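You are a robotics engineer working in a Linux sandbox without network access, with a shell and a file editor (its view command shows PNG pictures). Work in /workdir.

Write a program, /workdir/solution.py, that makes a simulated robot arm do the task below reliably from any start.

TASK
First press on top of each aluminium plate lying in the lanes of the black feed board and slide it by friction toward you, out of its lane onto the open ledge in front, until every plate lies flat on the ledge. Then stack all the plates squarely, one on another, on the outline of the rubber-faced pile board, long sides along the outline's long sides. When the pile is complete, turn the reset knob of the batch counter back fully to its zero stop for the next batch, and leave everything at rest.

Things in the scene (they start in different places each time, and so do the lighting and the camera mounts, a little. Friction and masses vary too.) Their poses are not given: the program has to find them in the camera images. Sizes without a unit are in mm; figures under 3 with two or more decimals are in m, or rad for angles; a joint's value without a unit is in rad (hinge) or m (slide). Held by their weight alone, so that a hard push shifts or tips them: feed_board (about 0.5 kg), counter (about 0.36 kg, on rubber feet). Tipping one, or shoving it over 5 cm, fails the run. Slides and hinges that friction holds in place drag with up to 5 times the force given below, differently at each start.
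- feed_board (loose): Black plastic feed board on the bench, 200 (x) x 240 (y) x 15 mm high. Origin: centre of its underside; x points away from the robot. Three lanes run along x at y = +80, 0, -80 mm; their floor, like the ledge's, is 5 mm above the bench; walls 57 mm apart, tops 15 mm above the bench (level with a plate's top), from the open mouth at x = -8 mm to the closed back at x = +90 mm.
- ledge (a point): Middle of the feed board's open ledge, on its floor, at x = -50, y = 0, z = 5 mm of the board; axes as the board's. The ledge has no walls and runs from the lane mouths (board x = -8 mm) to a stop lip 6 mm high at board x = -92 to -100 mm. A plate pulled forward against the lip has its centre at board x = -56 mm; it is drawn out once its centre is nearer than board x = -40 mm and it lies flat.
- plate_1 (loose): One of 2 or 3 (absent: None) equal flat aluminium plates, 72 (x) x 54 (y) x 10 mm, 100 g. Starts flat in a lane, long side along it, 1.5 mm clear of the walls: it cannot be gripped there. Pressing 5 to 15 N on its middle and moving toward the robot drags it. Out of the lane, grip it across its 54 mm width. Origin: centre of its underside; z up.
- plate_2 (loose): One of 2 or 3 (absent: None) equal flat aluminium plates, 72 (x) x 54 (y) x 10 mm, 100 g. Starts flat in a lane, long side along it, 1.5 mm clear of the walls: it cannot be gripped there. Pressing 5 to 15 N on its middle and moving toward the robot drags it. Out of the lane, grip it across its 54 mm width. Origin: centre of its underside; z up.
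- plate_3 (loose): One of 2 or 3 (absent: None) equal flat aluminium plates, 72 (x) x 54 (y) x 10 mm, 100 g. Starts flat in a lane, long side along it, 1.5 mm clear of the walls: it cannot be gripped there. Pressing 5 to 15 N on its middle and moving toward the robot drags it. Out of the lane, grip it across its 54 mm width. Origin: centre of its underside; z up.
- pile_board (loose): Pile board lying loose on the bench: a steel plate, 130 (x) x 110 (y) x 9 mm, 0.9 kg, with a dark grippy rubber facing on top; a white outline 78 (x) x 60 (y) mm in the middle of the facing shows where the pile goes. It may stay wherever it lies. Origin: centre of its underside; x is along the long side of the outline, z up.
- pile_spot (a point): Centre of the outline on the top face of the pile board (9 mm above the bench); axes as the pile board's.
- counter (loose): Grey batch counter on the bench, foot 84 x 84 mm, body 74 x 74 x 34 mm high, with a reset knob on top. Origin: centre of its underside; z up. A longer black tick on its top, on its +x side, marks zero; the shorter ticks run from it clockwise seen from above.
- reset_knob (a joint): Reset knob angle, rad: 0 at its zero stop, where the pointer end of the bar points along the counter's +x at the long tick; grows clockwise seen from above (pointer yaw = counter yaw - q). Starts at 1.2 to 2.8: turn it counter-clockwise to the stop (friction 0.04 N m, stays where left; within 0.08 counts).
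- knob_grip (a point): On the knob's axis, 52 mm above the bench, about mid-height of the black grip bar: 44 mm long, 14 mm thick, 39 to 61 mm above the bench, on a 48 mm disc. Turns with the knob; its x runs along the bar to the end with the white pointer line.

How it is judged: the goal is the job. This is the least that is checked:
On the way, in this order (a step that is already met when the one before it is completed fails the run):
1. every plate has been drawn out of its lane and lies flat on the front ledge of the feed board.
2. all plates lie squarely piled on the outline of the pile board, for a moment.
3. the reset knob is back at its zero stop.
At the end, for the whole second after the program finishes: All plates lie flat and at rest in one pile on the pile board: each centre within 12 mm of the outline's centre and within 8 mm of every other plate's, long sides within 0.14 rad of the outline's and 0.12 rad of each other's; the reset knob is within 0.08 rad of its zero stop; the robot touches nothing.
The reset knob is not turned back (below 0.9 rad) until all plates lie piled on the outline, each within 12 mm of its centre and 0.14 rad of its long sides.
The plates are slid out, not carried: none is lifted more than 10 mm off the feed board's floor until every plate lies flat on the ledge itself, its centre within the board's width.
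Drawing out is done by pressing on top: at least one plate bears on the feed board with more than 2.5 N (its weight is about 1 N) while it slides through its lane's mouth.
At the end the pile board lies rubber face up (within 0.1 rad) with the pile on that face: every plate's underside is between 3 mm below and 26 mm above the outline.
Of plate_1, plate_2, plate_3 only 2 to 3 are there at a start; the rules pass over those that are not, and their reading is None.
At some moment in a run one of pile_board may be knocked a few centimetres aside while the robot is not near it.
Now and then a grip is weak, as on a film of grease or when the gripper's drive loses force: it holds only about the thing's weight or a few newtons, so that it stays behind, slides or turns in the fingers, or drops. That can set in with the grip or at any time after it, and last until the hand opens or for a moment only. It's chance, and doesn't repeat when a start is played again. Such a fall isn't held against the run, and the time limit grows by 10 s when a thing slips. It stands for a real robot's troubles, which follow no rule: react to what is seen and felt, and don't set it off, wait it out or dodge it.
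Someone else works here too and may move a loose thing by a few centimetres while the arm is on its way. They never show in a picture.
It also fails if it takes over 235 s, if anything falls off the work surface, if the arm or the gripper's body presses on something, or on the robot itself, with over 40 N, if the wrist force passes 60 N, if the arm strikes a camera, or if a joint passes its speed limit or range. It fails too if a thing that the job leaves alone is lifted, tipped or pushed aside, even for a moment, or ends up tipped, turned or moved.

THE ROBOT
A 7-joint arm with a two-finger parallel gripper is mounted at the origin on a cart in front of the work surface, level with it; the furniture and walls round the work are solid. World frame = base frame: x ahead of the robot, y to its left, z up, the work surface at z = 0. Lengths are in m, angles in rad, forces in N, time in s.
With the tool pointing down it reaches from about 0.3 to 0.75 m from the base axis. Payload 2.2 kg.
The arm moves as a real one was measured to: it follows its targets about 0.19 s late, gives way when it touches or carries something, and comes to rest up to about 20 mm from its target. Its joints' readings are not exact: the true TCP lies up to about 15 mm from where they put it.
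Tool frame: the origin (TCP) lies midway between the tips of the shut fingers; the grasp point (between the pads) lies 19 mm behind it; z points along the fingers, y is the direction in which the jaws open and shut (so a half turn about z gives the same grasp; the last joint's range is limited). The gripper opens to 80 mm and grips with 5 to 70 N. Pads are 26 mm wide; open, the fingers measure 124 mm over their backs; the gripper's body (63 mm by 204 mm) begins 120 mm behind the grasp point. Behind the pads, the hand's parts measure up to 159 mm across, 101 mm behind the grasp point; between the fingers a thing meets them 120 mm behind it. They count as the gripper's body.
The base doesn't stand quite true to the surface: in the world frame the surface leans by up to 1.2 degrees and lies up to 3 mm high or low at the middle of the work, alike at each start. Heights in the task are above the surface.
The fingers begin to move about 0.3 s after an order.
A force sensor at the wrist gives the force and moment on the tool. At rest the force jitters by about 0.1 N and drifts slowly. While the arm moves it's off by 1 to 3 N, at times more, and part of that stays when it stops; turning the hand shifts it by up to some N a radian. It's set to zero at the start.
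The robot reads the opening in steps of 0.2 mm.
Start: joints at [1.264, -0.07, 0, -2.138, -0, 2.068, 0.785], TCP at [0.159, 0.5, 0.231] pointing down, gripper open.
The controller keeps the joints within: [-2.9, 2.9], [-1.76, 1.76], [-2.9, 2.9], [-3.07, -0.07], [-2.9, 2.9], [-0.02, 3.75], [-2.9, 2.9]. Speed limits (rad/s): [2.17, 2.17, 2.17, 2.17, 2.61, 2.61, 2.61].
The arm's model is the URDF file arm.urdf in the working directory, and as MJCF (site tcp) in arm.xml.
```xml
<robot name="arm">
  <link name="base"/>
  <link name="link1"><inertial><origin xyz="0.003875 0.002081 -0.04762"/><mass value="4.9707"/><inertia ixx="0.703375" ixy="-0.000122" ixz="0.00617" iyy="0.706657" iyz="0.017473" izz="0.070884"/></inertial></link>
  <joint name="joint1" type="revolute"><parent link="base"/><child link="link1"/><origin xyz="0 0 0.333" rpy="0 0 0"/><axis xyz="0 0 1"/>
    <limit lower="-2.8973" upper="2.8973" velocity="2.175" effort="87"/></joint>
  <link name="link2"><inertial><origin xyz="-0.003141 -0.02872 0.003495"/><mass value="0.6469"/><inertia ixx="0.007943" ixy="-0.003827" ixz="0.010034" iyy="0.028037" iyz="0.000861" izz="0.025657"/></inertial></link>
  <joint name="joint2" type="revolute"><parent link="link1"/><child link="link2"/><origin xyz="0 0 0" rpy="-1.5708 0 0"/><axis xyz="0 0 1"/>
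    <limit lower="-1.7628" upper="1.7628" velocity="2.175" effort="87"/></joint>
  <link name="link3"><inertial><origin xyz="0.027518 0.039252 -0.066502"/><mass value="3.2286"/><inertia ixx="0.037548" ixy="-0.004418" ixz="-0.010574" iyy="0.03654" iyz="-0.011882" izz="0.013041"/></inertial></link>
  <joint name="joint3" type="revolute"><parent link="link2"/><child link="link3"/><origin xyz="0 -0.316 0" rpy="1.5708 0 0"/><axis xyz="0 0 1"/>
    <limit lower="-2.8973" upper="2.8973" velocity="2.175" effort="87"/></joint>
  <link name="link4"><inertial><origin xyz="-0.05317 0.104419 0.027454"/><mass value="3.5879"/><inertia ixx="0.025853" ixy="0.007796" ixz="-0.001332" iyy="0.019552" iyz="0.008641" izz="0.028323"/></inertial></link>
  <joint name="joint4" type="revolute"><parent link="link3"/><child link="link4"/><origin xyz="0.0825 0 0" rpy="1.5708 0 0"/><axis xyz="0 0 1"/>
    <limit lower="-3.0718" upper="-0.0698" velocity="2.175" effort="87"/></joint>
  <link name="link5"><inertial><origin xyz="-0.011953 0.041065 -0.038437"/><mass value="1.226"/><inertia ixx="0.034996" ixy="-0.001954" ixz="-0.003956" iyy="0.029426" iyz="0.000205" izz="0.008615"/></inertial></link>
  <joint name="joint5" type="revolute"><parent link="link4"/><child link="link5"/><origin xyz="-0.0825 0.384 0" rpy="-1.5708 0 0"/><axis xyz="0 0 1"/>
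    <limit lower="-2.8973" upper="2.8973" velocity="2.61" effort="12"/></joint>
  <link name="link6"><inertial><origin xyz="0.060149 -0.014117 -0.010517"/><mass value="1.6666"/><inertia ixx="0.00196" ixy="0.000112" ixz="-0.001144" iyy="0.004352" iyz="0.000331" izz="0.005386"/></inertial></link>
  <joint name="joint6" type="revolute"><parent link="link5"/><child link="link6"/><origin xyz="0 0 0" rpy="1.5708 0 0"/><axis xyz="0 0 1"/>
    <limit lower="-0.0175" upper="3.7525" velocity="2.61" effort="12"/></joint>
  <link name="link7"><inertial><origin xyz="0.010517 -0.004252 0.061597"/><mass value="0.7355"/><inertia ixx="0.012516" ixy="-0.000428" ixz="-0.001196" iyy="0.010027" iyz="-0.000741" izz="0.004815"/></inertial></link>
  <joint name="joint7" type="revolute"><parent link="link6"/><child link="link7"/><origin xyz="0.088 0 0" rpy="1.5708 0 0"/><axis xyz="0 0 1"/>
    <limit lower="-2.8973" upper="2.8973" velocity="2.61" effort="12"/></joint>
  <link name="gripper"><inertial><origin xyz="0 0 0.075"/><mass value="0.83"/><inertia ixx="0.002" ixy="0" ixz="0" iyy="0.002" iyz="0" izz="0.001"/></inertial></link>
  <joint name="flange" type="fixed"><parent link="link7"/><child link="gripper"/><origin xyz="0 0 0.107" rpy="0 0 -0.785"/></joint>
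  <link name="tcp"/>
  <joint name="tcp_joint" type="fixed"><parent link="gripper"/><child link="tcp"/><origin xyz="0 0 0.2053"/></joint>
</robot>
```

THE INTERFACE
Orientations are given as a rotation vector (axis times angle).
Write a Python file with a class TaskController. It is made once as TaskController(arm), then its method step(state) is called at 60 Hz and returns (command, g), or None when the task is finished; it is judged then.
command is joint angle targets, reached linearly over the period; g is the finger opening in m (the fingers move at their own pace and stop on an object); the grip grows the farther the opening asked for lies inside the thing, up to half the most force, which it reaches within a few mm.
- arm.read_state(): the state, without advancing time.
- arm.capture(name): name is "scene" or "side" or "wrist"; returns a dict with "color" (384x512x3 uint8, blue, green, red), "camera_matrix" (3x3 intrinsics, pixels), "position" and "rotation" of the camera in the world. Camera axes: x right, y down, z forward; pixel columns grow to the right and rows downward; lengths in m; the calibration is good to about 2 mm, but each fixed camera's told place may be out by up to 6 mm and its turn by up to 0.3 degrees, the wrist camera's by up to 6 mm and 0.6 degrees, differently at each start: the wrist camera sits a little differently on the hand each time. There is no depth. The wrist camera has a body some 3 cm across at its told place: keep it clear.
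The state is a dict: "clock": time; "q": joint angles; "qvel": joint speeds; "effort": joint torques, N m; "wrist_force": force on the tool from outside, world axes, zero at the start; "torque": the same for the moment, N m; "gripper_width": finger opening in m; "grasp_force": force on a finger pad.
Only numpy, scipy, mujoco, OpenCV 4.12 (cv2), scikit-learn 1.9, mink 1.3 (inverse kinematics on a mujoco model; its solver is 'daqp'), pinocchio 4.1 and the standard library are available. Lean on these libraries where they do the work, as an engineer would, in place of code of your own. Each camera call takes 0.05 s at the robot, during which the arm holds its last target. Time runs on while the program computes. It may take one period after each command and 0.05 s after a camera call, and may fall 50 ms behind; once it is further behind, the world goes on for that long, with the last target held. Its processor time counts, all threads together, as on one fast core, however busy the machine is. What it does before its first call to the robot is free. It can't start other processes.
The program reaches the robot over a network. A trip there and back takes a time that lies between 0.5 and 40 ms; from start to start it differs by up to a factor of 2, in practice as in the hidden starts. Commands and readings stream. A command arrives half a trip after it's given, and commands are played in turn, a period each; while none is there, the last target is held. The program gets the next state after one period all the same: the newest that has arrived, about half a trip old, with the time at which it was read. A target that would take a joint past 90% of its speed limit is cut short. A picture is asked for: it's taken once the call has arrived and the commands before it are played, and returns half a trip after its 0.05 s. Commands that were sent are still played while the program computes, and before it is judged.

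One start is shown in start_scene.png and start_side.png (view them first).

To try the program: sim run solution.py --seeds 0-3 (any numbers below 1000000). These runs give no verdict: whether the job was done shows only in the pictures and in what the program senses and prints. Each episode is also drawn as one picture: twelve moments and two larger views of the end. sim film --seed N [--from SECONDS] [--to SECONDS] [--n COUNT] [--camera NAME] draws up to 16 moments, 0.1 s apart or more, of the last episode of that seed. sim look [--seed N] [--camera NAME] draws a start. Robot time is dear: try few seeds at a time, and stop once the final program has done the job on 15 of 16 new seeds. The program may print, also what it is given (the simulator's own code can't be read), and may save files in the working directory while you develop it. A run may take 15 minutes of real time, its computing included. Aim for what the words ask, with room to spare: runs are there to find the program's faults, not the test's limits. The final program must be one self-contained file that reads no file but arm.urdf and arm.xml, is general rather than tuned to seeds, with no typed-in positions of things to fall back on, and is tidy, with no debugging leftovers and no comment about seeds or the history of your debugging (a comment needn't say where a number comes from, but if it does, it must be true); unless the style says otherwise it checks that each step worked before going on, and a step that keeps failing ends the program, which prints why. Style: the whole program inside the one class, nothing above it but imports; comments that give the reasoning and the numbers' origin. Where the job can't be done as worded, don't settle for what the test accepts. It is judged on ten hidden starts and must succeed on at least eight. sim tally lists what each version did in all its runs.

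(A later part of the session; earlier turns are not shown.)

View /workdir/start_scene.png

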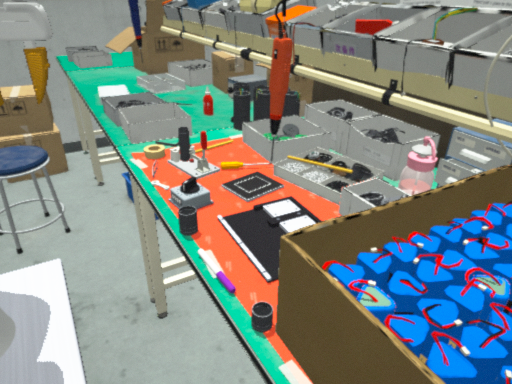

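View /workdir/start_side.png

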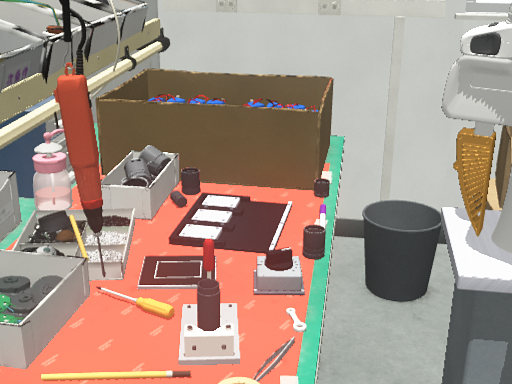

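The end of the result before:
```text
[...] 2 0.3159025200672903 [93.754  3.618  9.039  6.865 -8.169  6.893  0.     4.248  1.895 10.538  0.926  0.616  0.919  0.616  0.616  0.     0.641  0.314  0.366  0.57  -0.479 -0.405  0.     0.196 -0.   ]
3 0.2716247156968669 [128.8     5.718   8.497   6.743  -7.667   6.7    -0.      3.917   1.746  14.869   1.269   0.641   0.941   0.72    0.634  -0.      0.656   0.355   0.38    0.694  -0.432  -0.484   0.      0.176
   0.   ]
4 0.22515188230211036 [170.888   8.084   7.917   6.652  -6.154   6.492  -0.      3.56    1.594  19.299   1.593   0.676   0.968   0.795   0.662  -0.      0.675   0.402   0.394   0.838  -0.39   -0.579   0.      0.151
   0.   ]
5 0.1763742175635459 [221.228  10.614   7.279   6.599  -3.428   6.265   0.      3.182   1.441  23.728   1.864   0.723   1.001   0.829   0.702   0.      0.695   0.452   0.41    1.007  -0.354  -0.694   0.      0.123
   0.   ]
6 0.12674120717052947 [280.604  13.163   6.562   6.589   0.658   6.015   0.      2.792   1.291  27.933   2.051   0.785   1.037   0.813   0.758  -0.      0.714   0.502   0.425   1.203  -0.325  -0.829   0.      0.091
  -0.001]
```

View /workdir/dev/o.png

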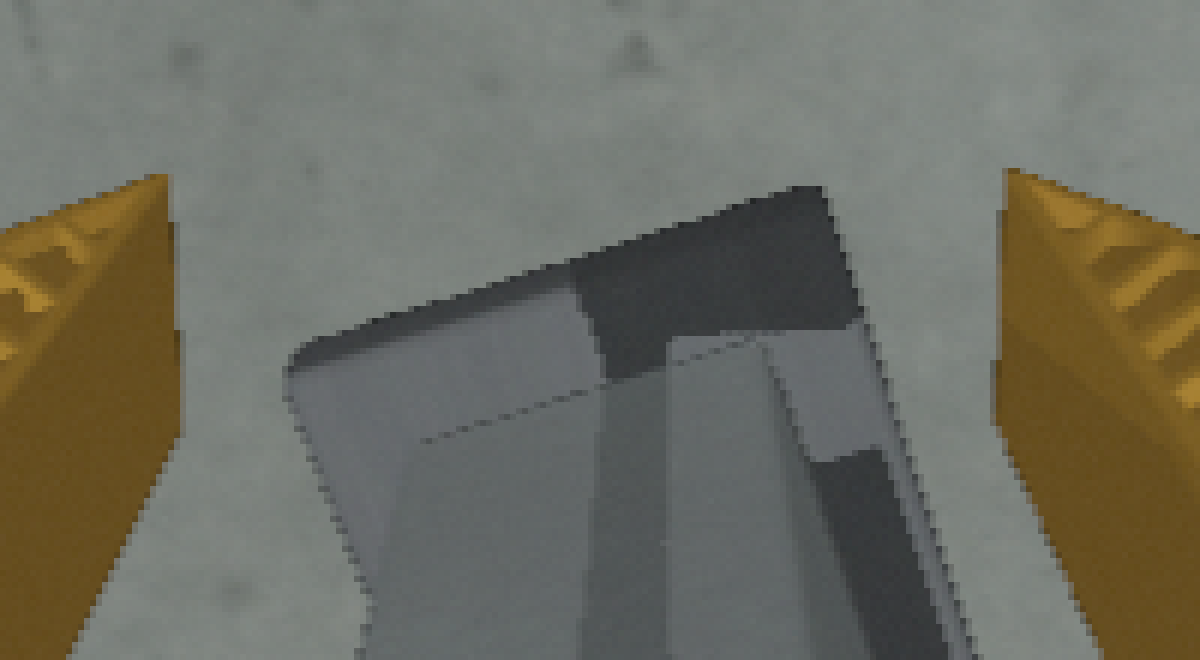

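```bash
cd /workdir; cat > dev/a5.py <<'E'
import numpy as np, pickle, glob, cv2, mujoco
from scipy.signal import savgol_filter
np.set_printoptions(precision=3,suppress=True,linewidth=200)
m=mujoco.MjModel.from_xml_path('arm.xml'); D=mujoco.MjData(m)
for f in sorted(glob.glob('dev/p1_*.pkl')):
  log,shots=pickle.load(open(f,'rb'))
  t=np.array([l[0]['clock'] for l in log]);q=np.array([l[0]['q'] for l in log]);qc=np.array([l[1] for l in log]);v=np.array([l[0]['qvel'] for l in log]);ef=np.array([l[0]['effort'] for l in log])
  def jac(q,flange=True):
    D.qpos[:]=q;D.qvel[:]=0;mujoco.mj_forward(m,D);jp=np.zeros((3,7));jr=jp.copy()
    b=m.body('gripper').id
    mujoco.mj_jac(m,D,jp,jr,D.xpos[b],b);return np.vstack([jp,jr])
  a=savgol_filter(v,9,2,deriv=1,delta=1/60,axis=0)
  Js=[];gs=[];ts=[]
  for i in range(len(t)):
    Js.append(jac(q[i]));gs.append(D.qfrc_bias.copy());D.qvel[:]=v[i];mujoco.mj_forward(m,D);D.qacc[:]=a[i];tau=np.zeros(7);mujoco.mj_rne(m,D,1,tau);ts.append(tau+m.dof_armature*a[i]-gs[-1])
  for d in range(0,9):
    A=[];B=[]
    for i in range(10,len(t)-10):
        if np.ptp(np.diff(t[i-9:i+8]))>.02: continue
        J=Js[i];e=qc[i-d]-q[i]
        for j in range(7):
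            I=np.eye(7)[j]
            A.append(np.r_[I*e[j],(J[:3].T@J[:3]@e)[j],(J[3:].T@J[3:]@e)[j],-I*v[i,j],-(J[:3].T@J[:3]@v[i])[j],-(J[3:].T@J[3:]@v[i])[j],I]);B.append(ef[i,j]-gs[i][j])
    A=np.array(A);B=np.array(B)
    x=np.linalg.lstsq(A,B,rcond=None)[0]
    print(d,'%.3f'%np.std(A@x-B),x)
  for j in range(7):
    k=abs(v[:,j])>.02
    if k.sum()<10: continue
    A=np.c_[np.sign(v[k,j]),v[k,j],np.ones(k.sum())];B=(ef-np.array(gs)-np.array(ts))[k,j]
    x=np.linalg.lstsq(A,B,rcond=None)[0];print(j,x,np.std(A@x-B))
E
python dev/a5.py
```

```text
0 0.300 [  28.308   25.121   40.773   21.411 2629.986   22.67     8.424  140.351    5.607    6.731    5.392   -8.429    5.533    1.979    3.886    1.798   24.216    1.313    0.471   -0.872    0.698    0.476
   -0.021    0.025   -0.072]
1 0.273 [  30.974   26.234   40.864   23.148 2516.47    23.099    9.18   162.138    6.831    6.952    5.664   -6.475    5.961    0.993    3.788    1.87    26.558    1.524    0.496   -0.791    0.692    0.415
   -0.017    0.022   -0.06 ]
2 0.243 [  33.667   27.229   41.065   24.791 2364.608   23.365    9.771  188.342    8.286    7.094    5.905   -4.395    6.323   -0.072    3.624    1.879   29.069    1.747    0.521   -0.697    0.684    0.345
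   -0.013    0.015   -0.048]
3 0.209 [  36.257   28.075   41.477   26.215 2167.23    23.47    10.102  219.421    9.95     7.126    6.113   -2.309    6.584   -1.137    3.399    1.812   31.63     1.968    0.543   -0.589    0.673    0.264
   -0.008    0.003   -0.036]
4 0.172 [  38.564   28.762   42.23    27.274 1921.217   23.442   10.103  255.392   11.763    7.018    6.291   -0.397    6.707   -2.085    3.122    1.668   34.021    2.161    0.562   -0.468    0.657    0.173
   -0.003   -0.013   -0.025]
5 0.133 [  40.369   29.318   43.453   27.833 1630.121   23.331    9.754  295.486   13.617    6.742    6.448    1.104    6.666   -2.782    2.808    1.458   35.905    2.302    0.575   -0.335    0.636    0.076
    0.002   -0.033   -0.016]
6 0.094 [  41.451   29.805   45.222   27.808 1305.779   23.204    9.113  337.838   15.371    6.284    6.588    1.935    6.446   -3.099    2.471    1.208   36.844    2.362    0.58    -0.196    0.608   -0.023
    0.006   -0.054   -0.01 ]
7 0.068 [ 41.66   30.294  47.499  27.205 967.629  23.125   8.302 379.455  16.869   5.657   6.707   1.876   6.061  -2.959   2.122   0.949  36.377   2.325   0.576  -0.06    0.576  -0.117   0.009  -0.074
  -0.006]
8 0.072 [ 40.987  30.825  50.108  26.145 638.991  23.132   7.474 416.697  17.988   4.9     6.783   0.828   5.546  -2.366   1.767   0.711  34.162   2.186   0.563   0.062   0.542  -0.197   0.01   -0.091
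  -0.004]
0 [ 0.954 -0.291  0.073] 0.10125839794854256
1 [ 1.043  0.177 -1.555] 0.20355309127525953
2 [ 0.341 17.65   0.73 ] 0.12865113562144706
3 [0.886 0.081 0.99 ] 0.18738984495489708
5 [ 0.692  0.107 -0.091] 0.024688810939055717
6 [ 0.535 -0.044 -0.007] 0.02714120329023178
0 0.287 [  29.599   25.678   40.849   22.29  2632.158   22.948    8.839  150.525    6.168    6.849    5.528   -7.282    5.746    4.937    3.847    1.847   25.297    1.411    0.482   -0.834    0.695    0.448
   -0.019    0.026   -0.066]
1 0.259 [  32.296   26.739   40.974   23.997 2471.96    23.294    9.526  174.401    7.507    7.034    5.785   -5.248    6.145    3.618    3.715    1.889   27.728    1.63     0.507   -0.747    0.688    0.383
   -0.015    0.021   -0.054]
2 0.227 [  34.963   27.666   41.252   25.55  2276.269   23.475   10.     202.954    9.071    7.126    6.01    -3.144    6.461    2.138    3.518    1.861   30.28     1.855    0.531   -0.646    0.679    0.307
   -0.01     0.012   -0.042]
3 0.191 [  37.447   28.435   41.802   26.814 2045.055   23.505   10.174  236.461   10.821    7.094    6.203   -1.121    6.658    0.58     3.265    1.756   32.788    2.065    0.552   -0.532    0.665    0.221
   -0.005   -0.003   -0.03 ]
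4 0.153 [  39.544   29.056   42.76    27.642 1783.841   23.424   10.     274.593   12.672    6.906    6.37     0.608    6.702   -0.921    2.967    1.576   34.973    2.237    0.568   -0.405    0.647    0.127
   -0.      -0.021   -0.02 ]
5 0.114 [  41.027   29.575   44.235   27.918 1504.752   23.293    9.496  316.063   14.497    6.541    6.52     1.785    6.572   -2.194    2.639    1.342   36.443    2.34     0.577   -0.268    0.623    0.028
    0.004   -0.042   -0.012]
6 0.079 [  41.699   30.062   46.256   27.599 1225.397   23.179    8.753  358.423   16.143    5.997    6.652    2.158    6.266   -3.072    2.294    1.084   36.735    2.354    0.578   -0.129    0.593   -0.069
    0.008   -0.063   -0.007]
7 0.065 [ 41.469  30.578  48.718  26.749 965.103  23.137   7.916 398.266  17.466   5.299   6.755   1.561   5.81   -3.432   1.942   0.832  35.429   2.266   0.57    0.001   0.56   -0.157   0.011  -0.082
  -0.004]
8 0.086 [ 40.415  31.131  51.381  25.534 739.921  23.189   7.133 431.981  18.37    4.5     6.795  -0.021   5.248  -3.245   1.583   0.61   32.296   2.081   0.554   0.113   0.526  -0.228   0.012  -0.096
  -0.004]
0 [ 0.954 -0.292  0.072] 0.09912966779351776
1 [ 1.043  0.178 -1.555] 0.20156128436286191
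2 [ 0.403 15.707  0.727] 0.1335912986097882
3 [0.882 0.102 0.99 ] 0.18702498399495088
5 [ 0.691  0.117 -0.091] 0.02681300599035206
6 [ 0.536 -0.046 -0.006] 0.02798067322099057
```

```bash
cd /workdir; cat > dev/a6.py <<'E'
import numpy as np, pickle, glob, cv2
from scipy.spatial.transform import Rotation as Ro
np.set_printoptions(precision=3,suppress=True)
def rect(c,z):
    Rc=Ro.from_rotvec(c['rotation']).as_matrix();K=c['camera_matrix'];s=0.001
    A=np.array([[0,-s,0.8],[-s,0,0.45],[0,0,z]]);A[:,2]-=c['position']
    im=cv2.warpPerspective(c['color'],K@Rc.T@A,(750,450),flags=cv2.WARP_INVERSE_MAP|cv2.INTER_CUBIC)
    for x in np.arange(.4,.8,.1): cv2.line(im,(0,round((.8-x)/s)),(750,round((.8-x)/s)),(0,255,255));cv2.putText(im,'%.1f'%x,(10,int((.8-x)/s)),0,.4,(0,255,255))
    for y in np.arange(-.3,.45,.1): cv2.line(im,(round((.45-y)/s),0),(round((.45-y)/s),450),(0,255,255));cv2.putText(im,'%.1f'%y,(int((.45-y)/s),445),0,.4,(0,255,255))
    return im
rows=[]
for f in sorted(glob.glob('dev/p1_*.pkl')):
    log,shots=pickle.load(open(f,'rb'))
    rows.append(np.hstack([rect(shots[2]['wrist'],0),rect(shots[3]['wrist'],0)]))
    rows.append(np.hstack([rect(shots[3]['scene'],0.182),rect(shots[3]['side'],0.182)]))
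cv2.imwrite('dev/o.png',np.vstack(rows))
E
python dev/a6.py
```

View /workdir/dev/o.png

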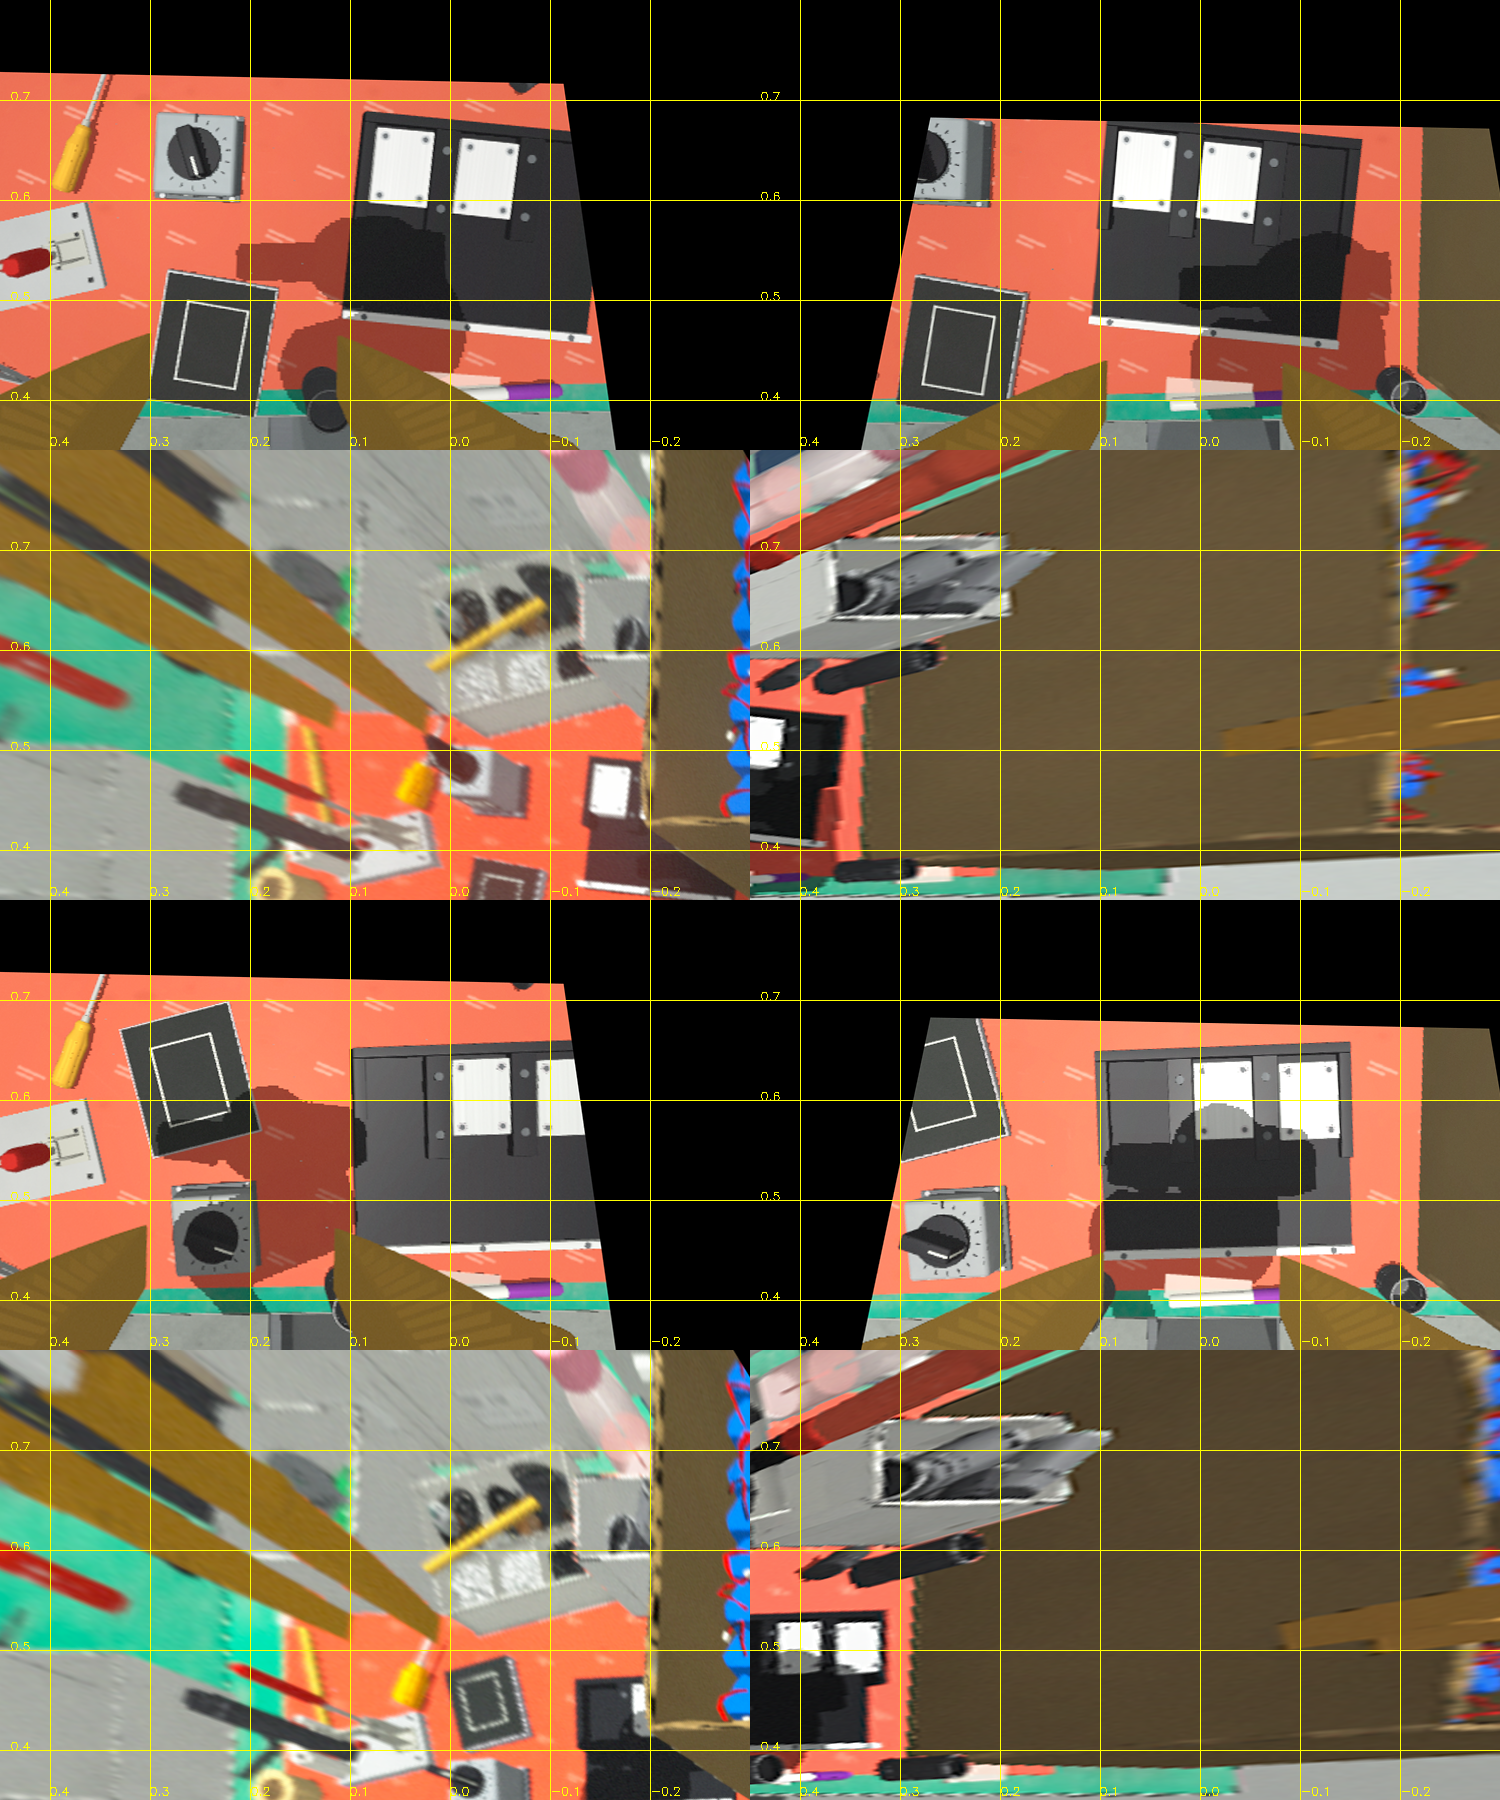

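```bash
cd /workdir; cat > dev/motion.py <<'E'
from collections import deque

import cv2
import mink
import mujoco
import numpy as np
from scipy.spatial.transform import Rotation


class Motion:
    DT = 1 / 60
    JOINT_K = np.diag([40.0, 30, 50, 25, 35, 25, 10])
    JOINT_D = np.diag([4.0, 6, 5, 5, 3, 2, 1])
    FLANGE_K = np.diag([400.0] * 3 + [15.0] * 3)
    FLANGE_D = np.diag([37.0] * 3 + [2.0] * 3)
    FRICTION = np.array([0.85, 0.95, 0.6, 0.8, 0.2, 0.62, 0.5])
    SAG = np.array([-0.45, -1.55, 0.1, 1.1, 0.0, -0.03, 0.0])
    DELAY = 8
    KI=2.0; KF=4.0; DEL=0.0015

    def __init__(self, arm):
        self.arm = arm
        self.model = mujoco.MjModel.from_xml_path("arm.xml")
        self.data = mujoco.MjData(self.model)
        self.ik = mink.Configuration(self.model)
        self.tcp_task = mink.FrameTask("tcp", "site", 1.0, 0.3)
        self.elbow_task = mink.PostureTask(self.model, cost=[0, 0, 0.05, 0, 0, 0, 0])
        self.elbow_task.set_target(np.zeros(7))
        self.opening = 0.08
        self.job = None
        self.log=[]

    def step(self, state):
        self.state = state
        if self.job is None:
            self.ik.update(state["q"])
            self.goal, rot = self.tcp_pose(state["q"])
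            self.yaw = np.arctan2(rot[1, 0], rot[0, 0])
            self.plan = deque([state["q"].copy()] * (self.DELAY + 1), self.DELAY + 1)
            self.slip = np.zeros(7)
            self.trim = np.zeros(7)
            self.push = 0.0
            self.job = self.run()
        try:
            next(self.job)
        except StopIteration:
            return None
        q=self.servo()
        self.log.append((state,q,self.goal.copy(),self.yaw,self.push))
        return q, self.opening

    def tcp_pose(self, q):
        self.data.qpos[:] = q
        mujoco.mj_kinematics(self.model, self.data)
        return self.data.site_xpos[0].copy(), self.data.site_xmat[0].reshape(3, 3).copy()

    def servo(self):
        down = mink.SO3.from_rpy_radians(np.pi, 0.0, self.yaw)
        self.tcp_task.set_target(mink.SE3.from_rotation_and_translation(down, self.goal))
        for _ in range(2):
            self.ik.integrate_inplace(mink.solve_ik(self.ik, [self.tcp_task, self.elbow_task], 1.0, "daqp", 1e-6), 1.0)
        q = self.ik.q
        advance = q - self.plan[-1]
        self.plan.append(q)
        flange, tip = np.zeros((6, 7)), np.zeros((6, 7))
        mujoco.mj_jacBody(self.model, self.ik.data, flange[:3], flange[3:], self.model.body("gripper").id)
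        mujoco.mj_jacSite(self.model, self.ik.data, tip[:3], tip[3:], 0)
        stiffness = self.JOINT_K + flange.T @ self.FLANGE_K @ flange
        damping = self.JOINT_D + flange.T @ self.FLANGE_D @ flange
        error = self.plan[0] - self.state["q"]
        if self.push:
            error -= np.linalg.pinv(tip)[:, 2] * (tip[2] @ error)
        self.slip = np.clip(self.slip + (advance + self.KF * self.DT * error) / self.DEL, -1, 1)
        self.trim = np.clip(self.trim + self.KI * self.DT * stiffness @ error, -3*self.FRICTION-0.5, 3*self.FRICTION+0.5)
        torque = self.SAG + self.FRICTION * self.slip + self.trim + damping @ advance / self.DT - self.push * tip[2]
        return q + np.linalg.solve(stiffness, torque)

    def tcp(self):
        return self.tcp_pose(self.state["q"])[0]

    def wait(self, seconds):
        for _ in range(round(seconds / self.DT)):
            yield

    def move(self, goal, yaw=None, speed=0.2, turn=1.0):
        start, yaw0 = self.goal, self.yaw
        goal = np.array(goal, float)
        yaw = yaw0 if yaw is None else yaw
        d=np.linalg.norm(goal - start)
        seconds = max(d / speed, abs(yaw - yaw0) / turn, 0.3+2.0*np.sqrt(d), .3+.8*np.sqrt(abs(yaw - yaw0)))
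        for u in np.linspace(0, 1, round(seconds / self.DT) + 1)[1:]:
            s = u**3 * (10 - 15 * u + 6 * u * u)
            self.goal, self.yaw = start + s * (goal - start), yaw0 + s * (yaw - yaw0)
            yield
E
cat > dev/mysim.py <<'E'
import numpy as np, mujoco, sys
sys.path.insert(0,'dev')
from motion import Motion
np.set_printoptions(precision=1,suppress=True,linewidth=200)
class T(Motion):
    def run(s):
        s.res=[]
        for p,y in [((.42,.22,.25),0),((.53,.2,.25),0),((.5,0,.22),0),((.55,0,.06),0),((.553,0.002,.06),0),((.55,-0.001,.06),0),((.55,-0.001,.02),0),((.5,0.02,.13),1.5),((.63,0.02,.05),1.5),((.43,.24,.15),0),((.43,.24,.05),0)]:
            n=len(s.log)
            yield from s.move(p,y)
            e=[]
            for k in range(4):
                yield from s.wait(.3); e.append((s.tcp()-s.goal)*1000)
            tr=max(np.linalg.norm(s.tcp_pose(s.log[i][0]['q'])[0]-s.log[i-8][2]) for i in range(max(n,8),len(s.log)))*1000
            s.res.append((e,tr))
def sim(c,delay=7,fs=1):
    m=mujoco.MjModel.from_xml_path('arm.xml');m.opt.gravity[:]=0;m.opt.timestep=1/600
    m.dof_frictionloss[:]=np.array([.95,1.04,.8,.89,.25,.69,.535])*fs;m.dof_solimp[:,:2]=.9999;m.dof_solref[:,0]=.004
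    d=mujoco.MjData(m);d.qpos[:]=[1.264,-.067,0,-2.138,0,2.068,.785];buf=[d.qpos.copy()]*(delay+1)
    J=np.zeros((6,7))
    while 1:
        r=c.step(dict(q=d.qpos.copy(),qvel=d.qvel.copy(),clock=d.time))
        if r is None: return
        buf.append(r[0]);buf.pop(0)
        for k in range(10):
            mujoco.mj_step1(m,d);mujoco.mj_jacBody(m,d,J[:3],J[3:],m.body('gripper').id)
            qc=buf[0]+(buf[1]-buf[0])*(k+1)/10
            d.qfrc_applied[:]=(c.JOINT_K+J.T@c.FLANGE_K@J)@(qc-d.qpos)-(c.JOINT_D+J.T@c.FLANGE_D@J)@d.qvel-c.SAG+[.1,.25,0,-.25,0,.03,0]
            mujoco.mj_step2(m,d)
if __name__=='__main__':
  for KI,KF,DEL in [(2,4,.0015),(1,4,.0015),(1,2,.0015),(1.5,1,.0007),(2,0,.001),(1,8,.0015),(.6,4,.003),(1,4,.0007)]:
    c=T(None);c.KI,c.KF,c.DEL=KI,KF,DEL;sim(c)
    E=np.array([np.linalg.norm(r[0],axis=1) for r in c.res])
    print(KI,KF,DEL,E.mean(0),E.max(0),np.array([r[1] for r in c.res]))
E
python dev/mysim.py
```

```text
2 4 0.0015 [3.2 4.6 2.  1.2] [6.8 8.3 3.7 2.1] [ 7.6 11.3 11.2 16.5  1.7  0.9  9.1  6.5 16.1 12.3 13.4]
1 4 0.0015 [2.  2.6 1.8 1.3] [4.2 4.6 3.3 2.4] [ 7.7  9.1 10.3 14.9  1.8  1.8  7.7  5.9 14.3 11.8 11.8]
1 2 0.0015 [2.  2.8 2.1 1.4] [4.3 4.8 3.9 2.8] [ 7.8  9.2 10.3 14.9  1.9  1.9  7.9  6.  14.4 12.1 11.9]
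1.5 1 0.0007 [2.5 4.1 2.6 1.5] [4.3 7.3 3.8 2.7] [ 7.6 10.7 11.1 15.7  1.9  1.   8.5  6.1 15.  12.2 12.4]
2 0 0.001 [6.1 4.8 2.9 2.6] [12.4 10.7  5.3  5. ] [ 7.6 10.6 12.2 17.5  8.1  6.2 11.9  6.6 16.7 12.  14.7]
1 8 0.0015 [1.9 2.3 1.6 1.2] [4.3 4.1 3.2 2.3] [ 7.6  9.1 10.4 14.9  1.6  1.8  7.4  6.  14.2 11.8 11.6]
0.6 4 0.003 [2.2 1.9 1.6 1.3] [4.  3.2 2.7 2.3] [ 8.   8.6  9.6 14.   1.8  2.   7.6  5.8 13.6 11.7 11.5]
1 4 0.0007 [1.9 2.5 1.7 1.2] [4.3 4.4 3.3 2.3] [ 7.7  9.1 10.4 15.   1.7  1.3  7.4  5.9 14.2 11.8 11.7]
```

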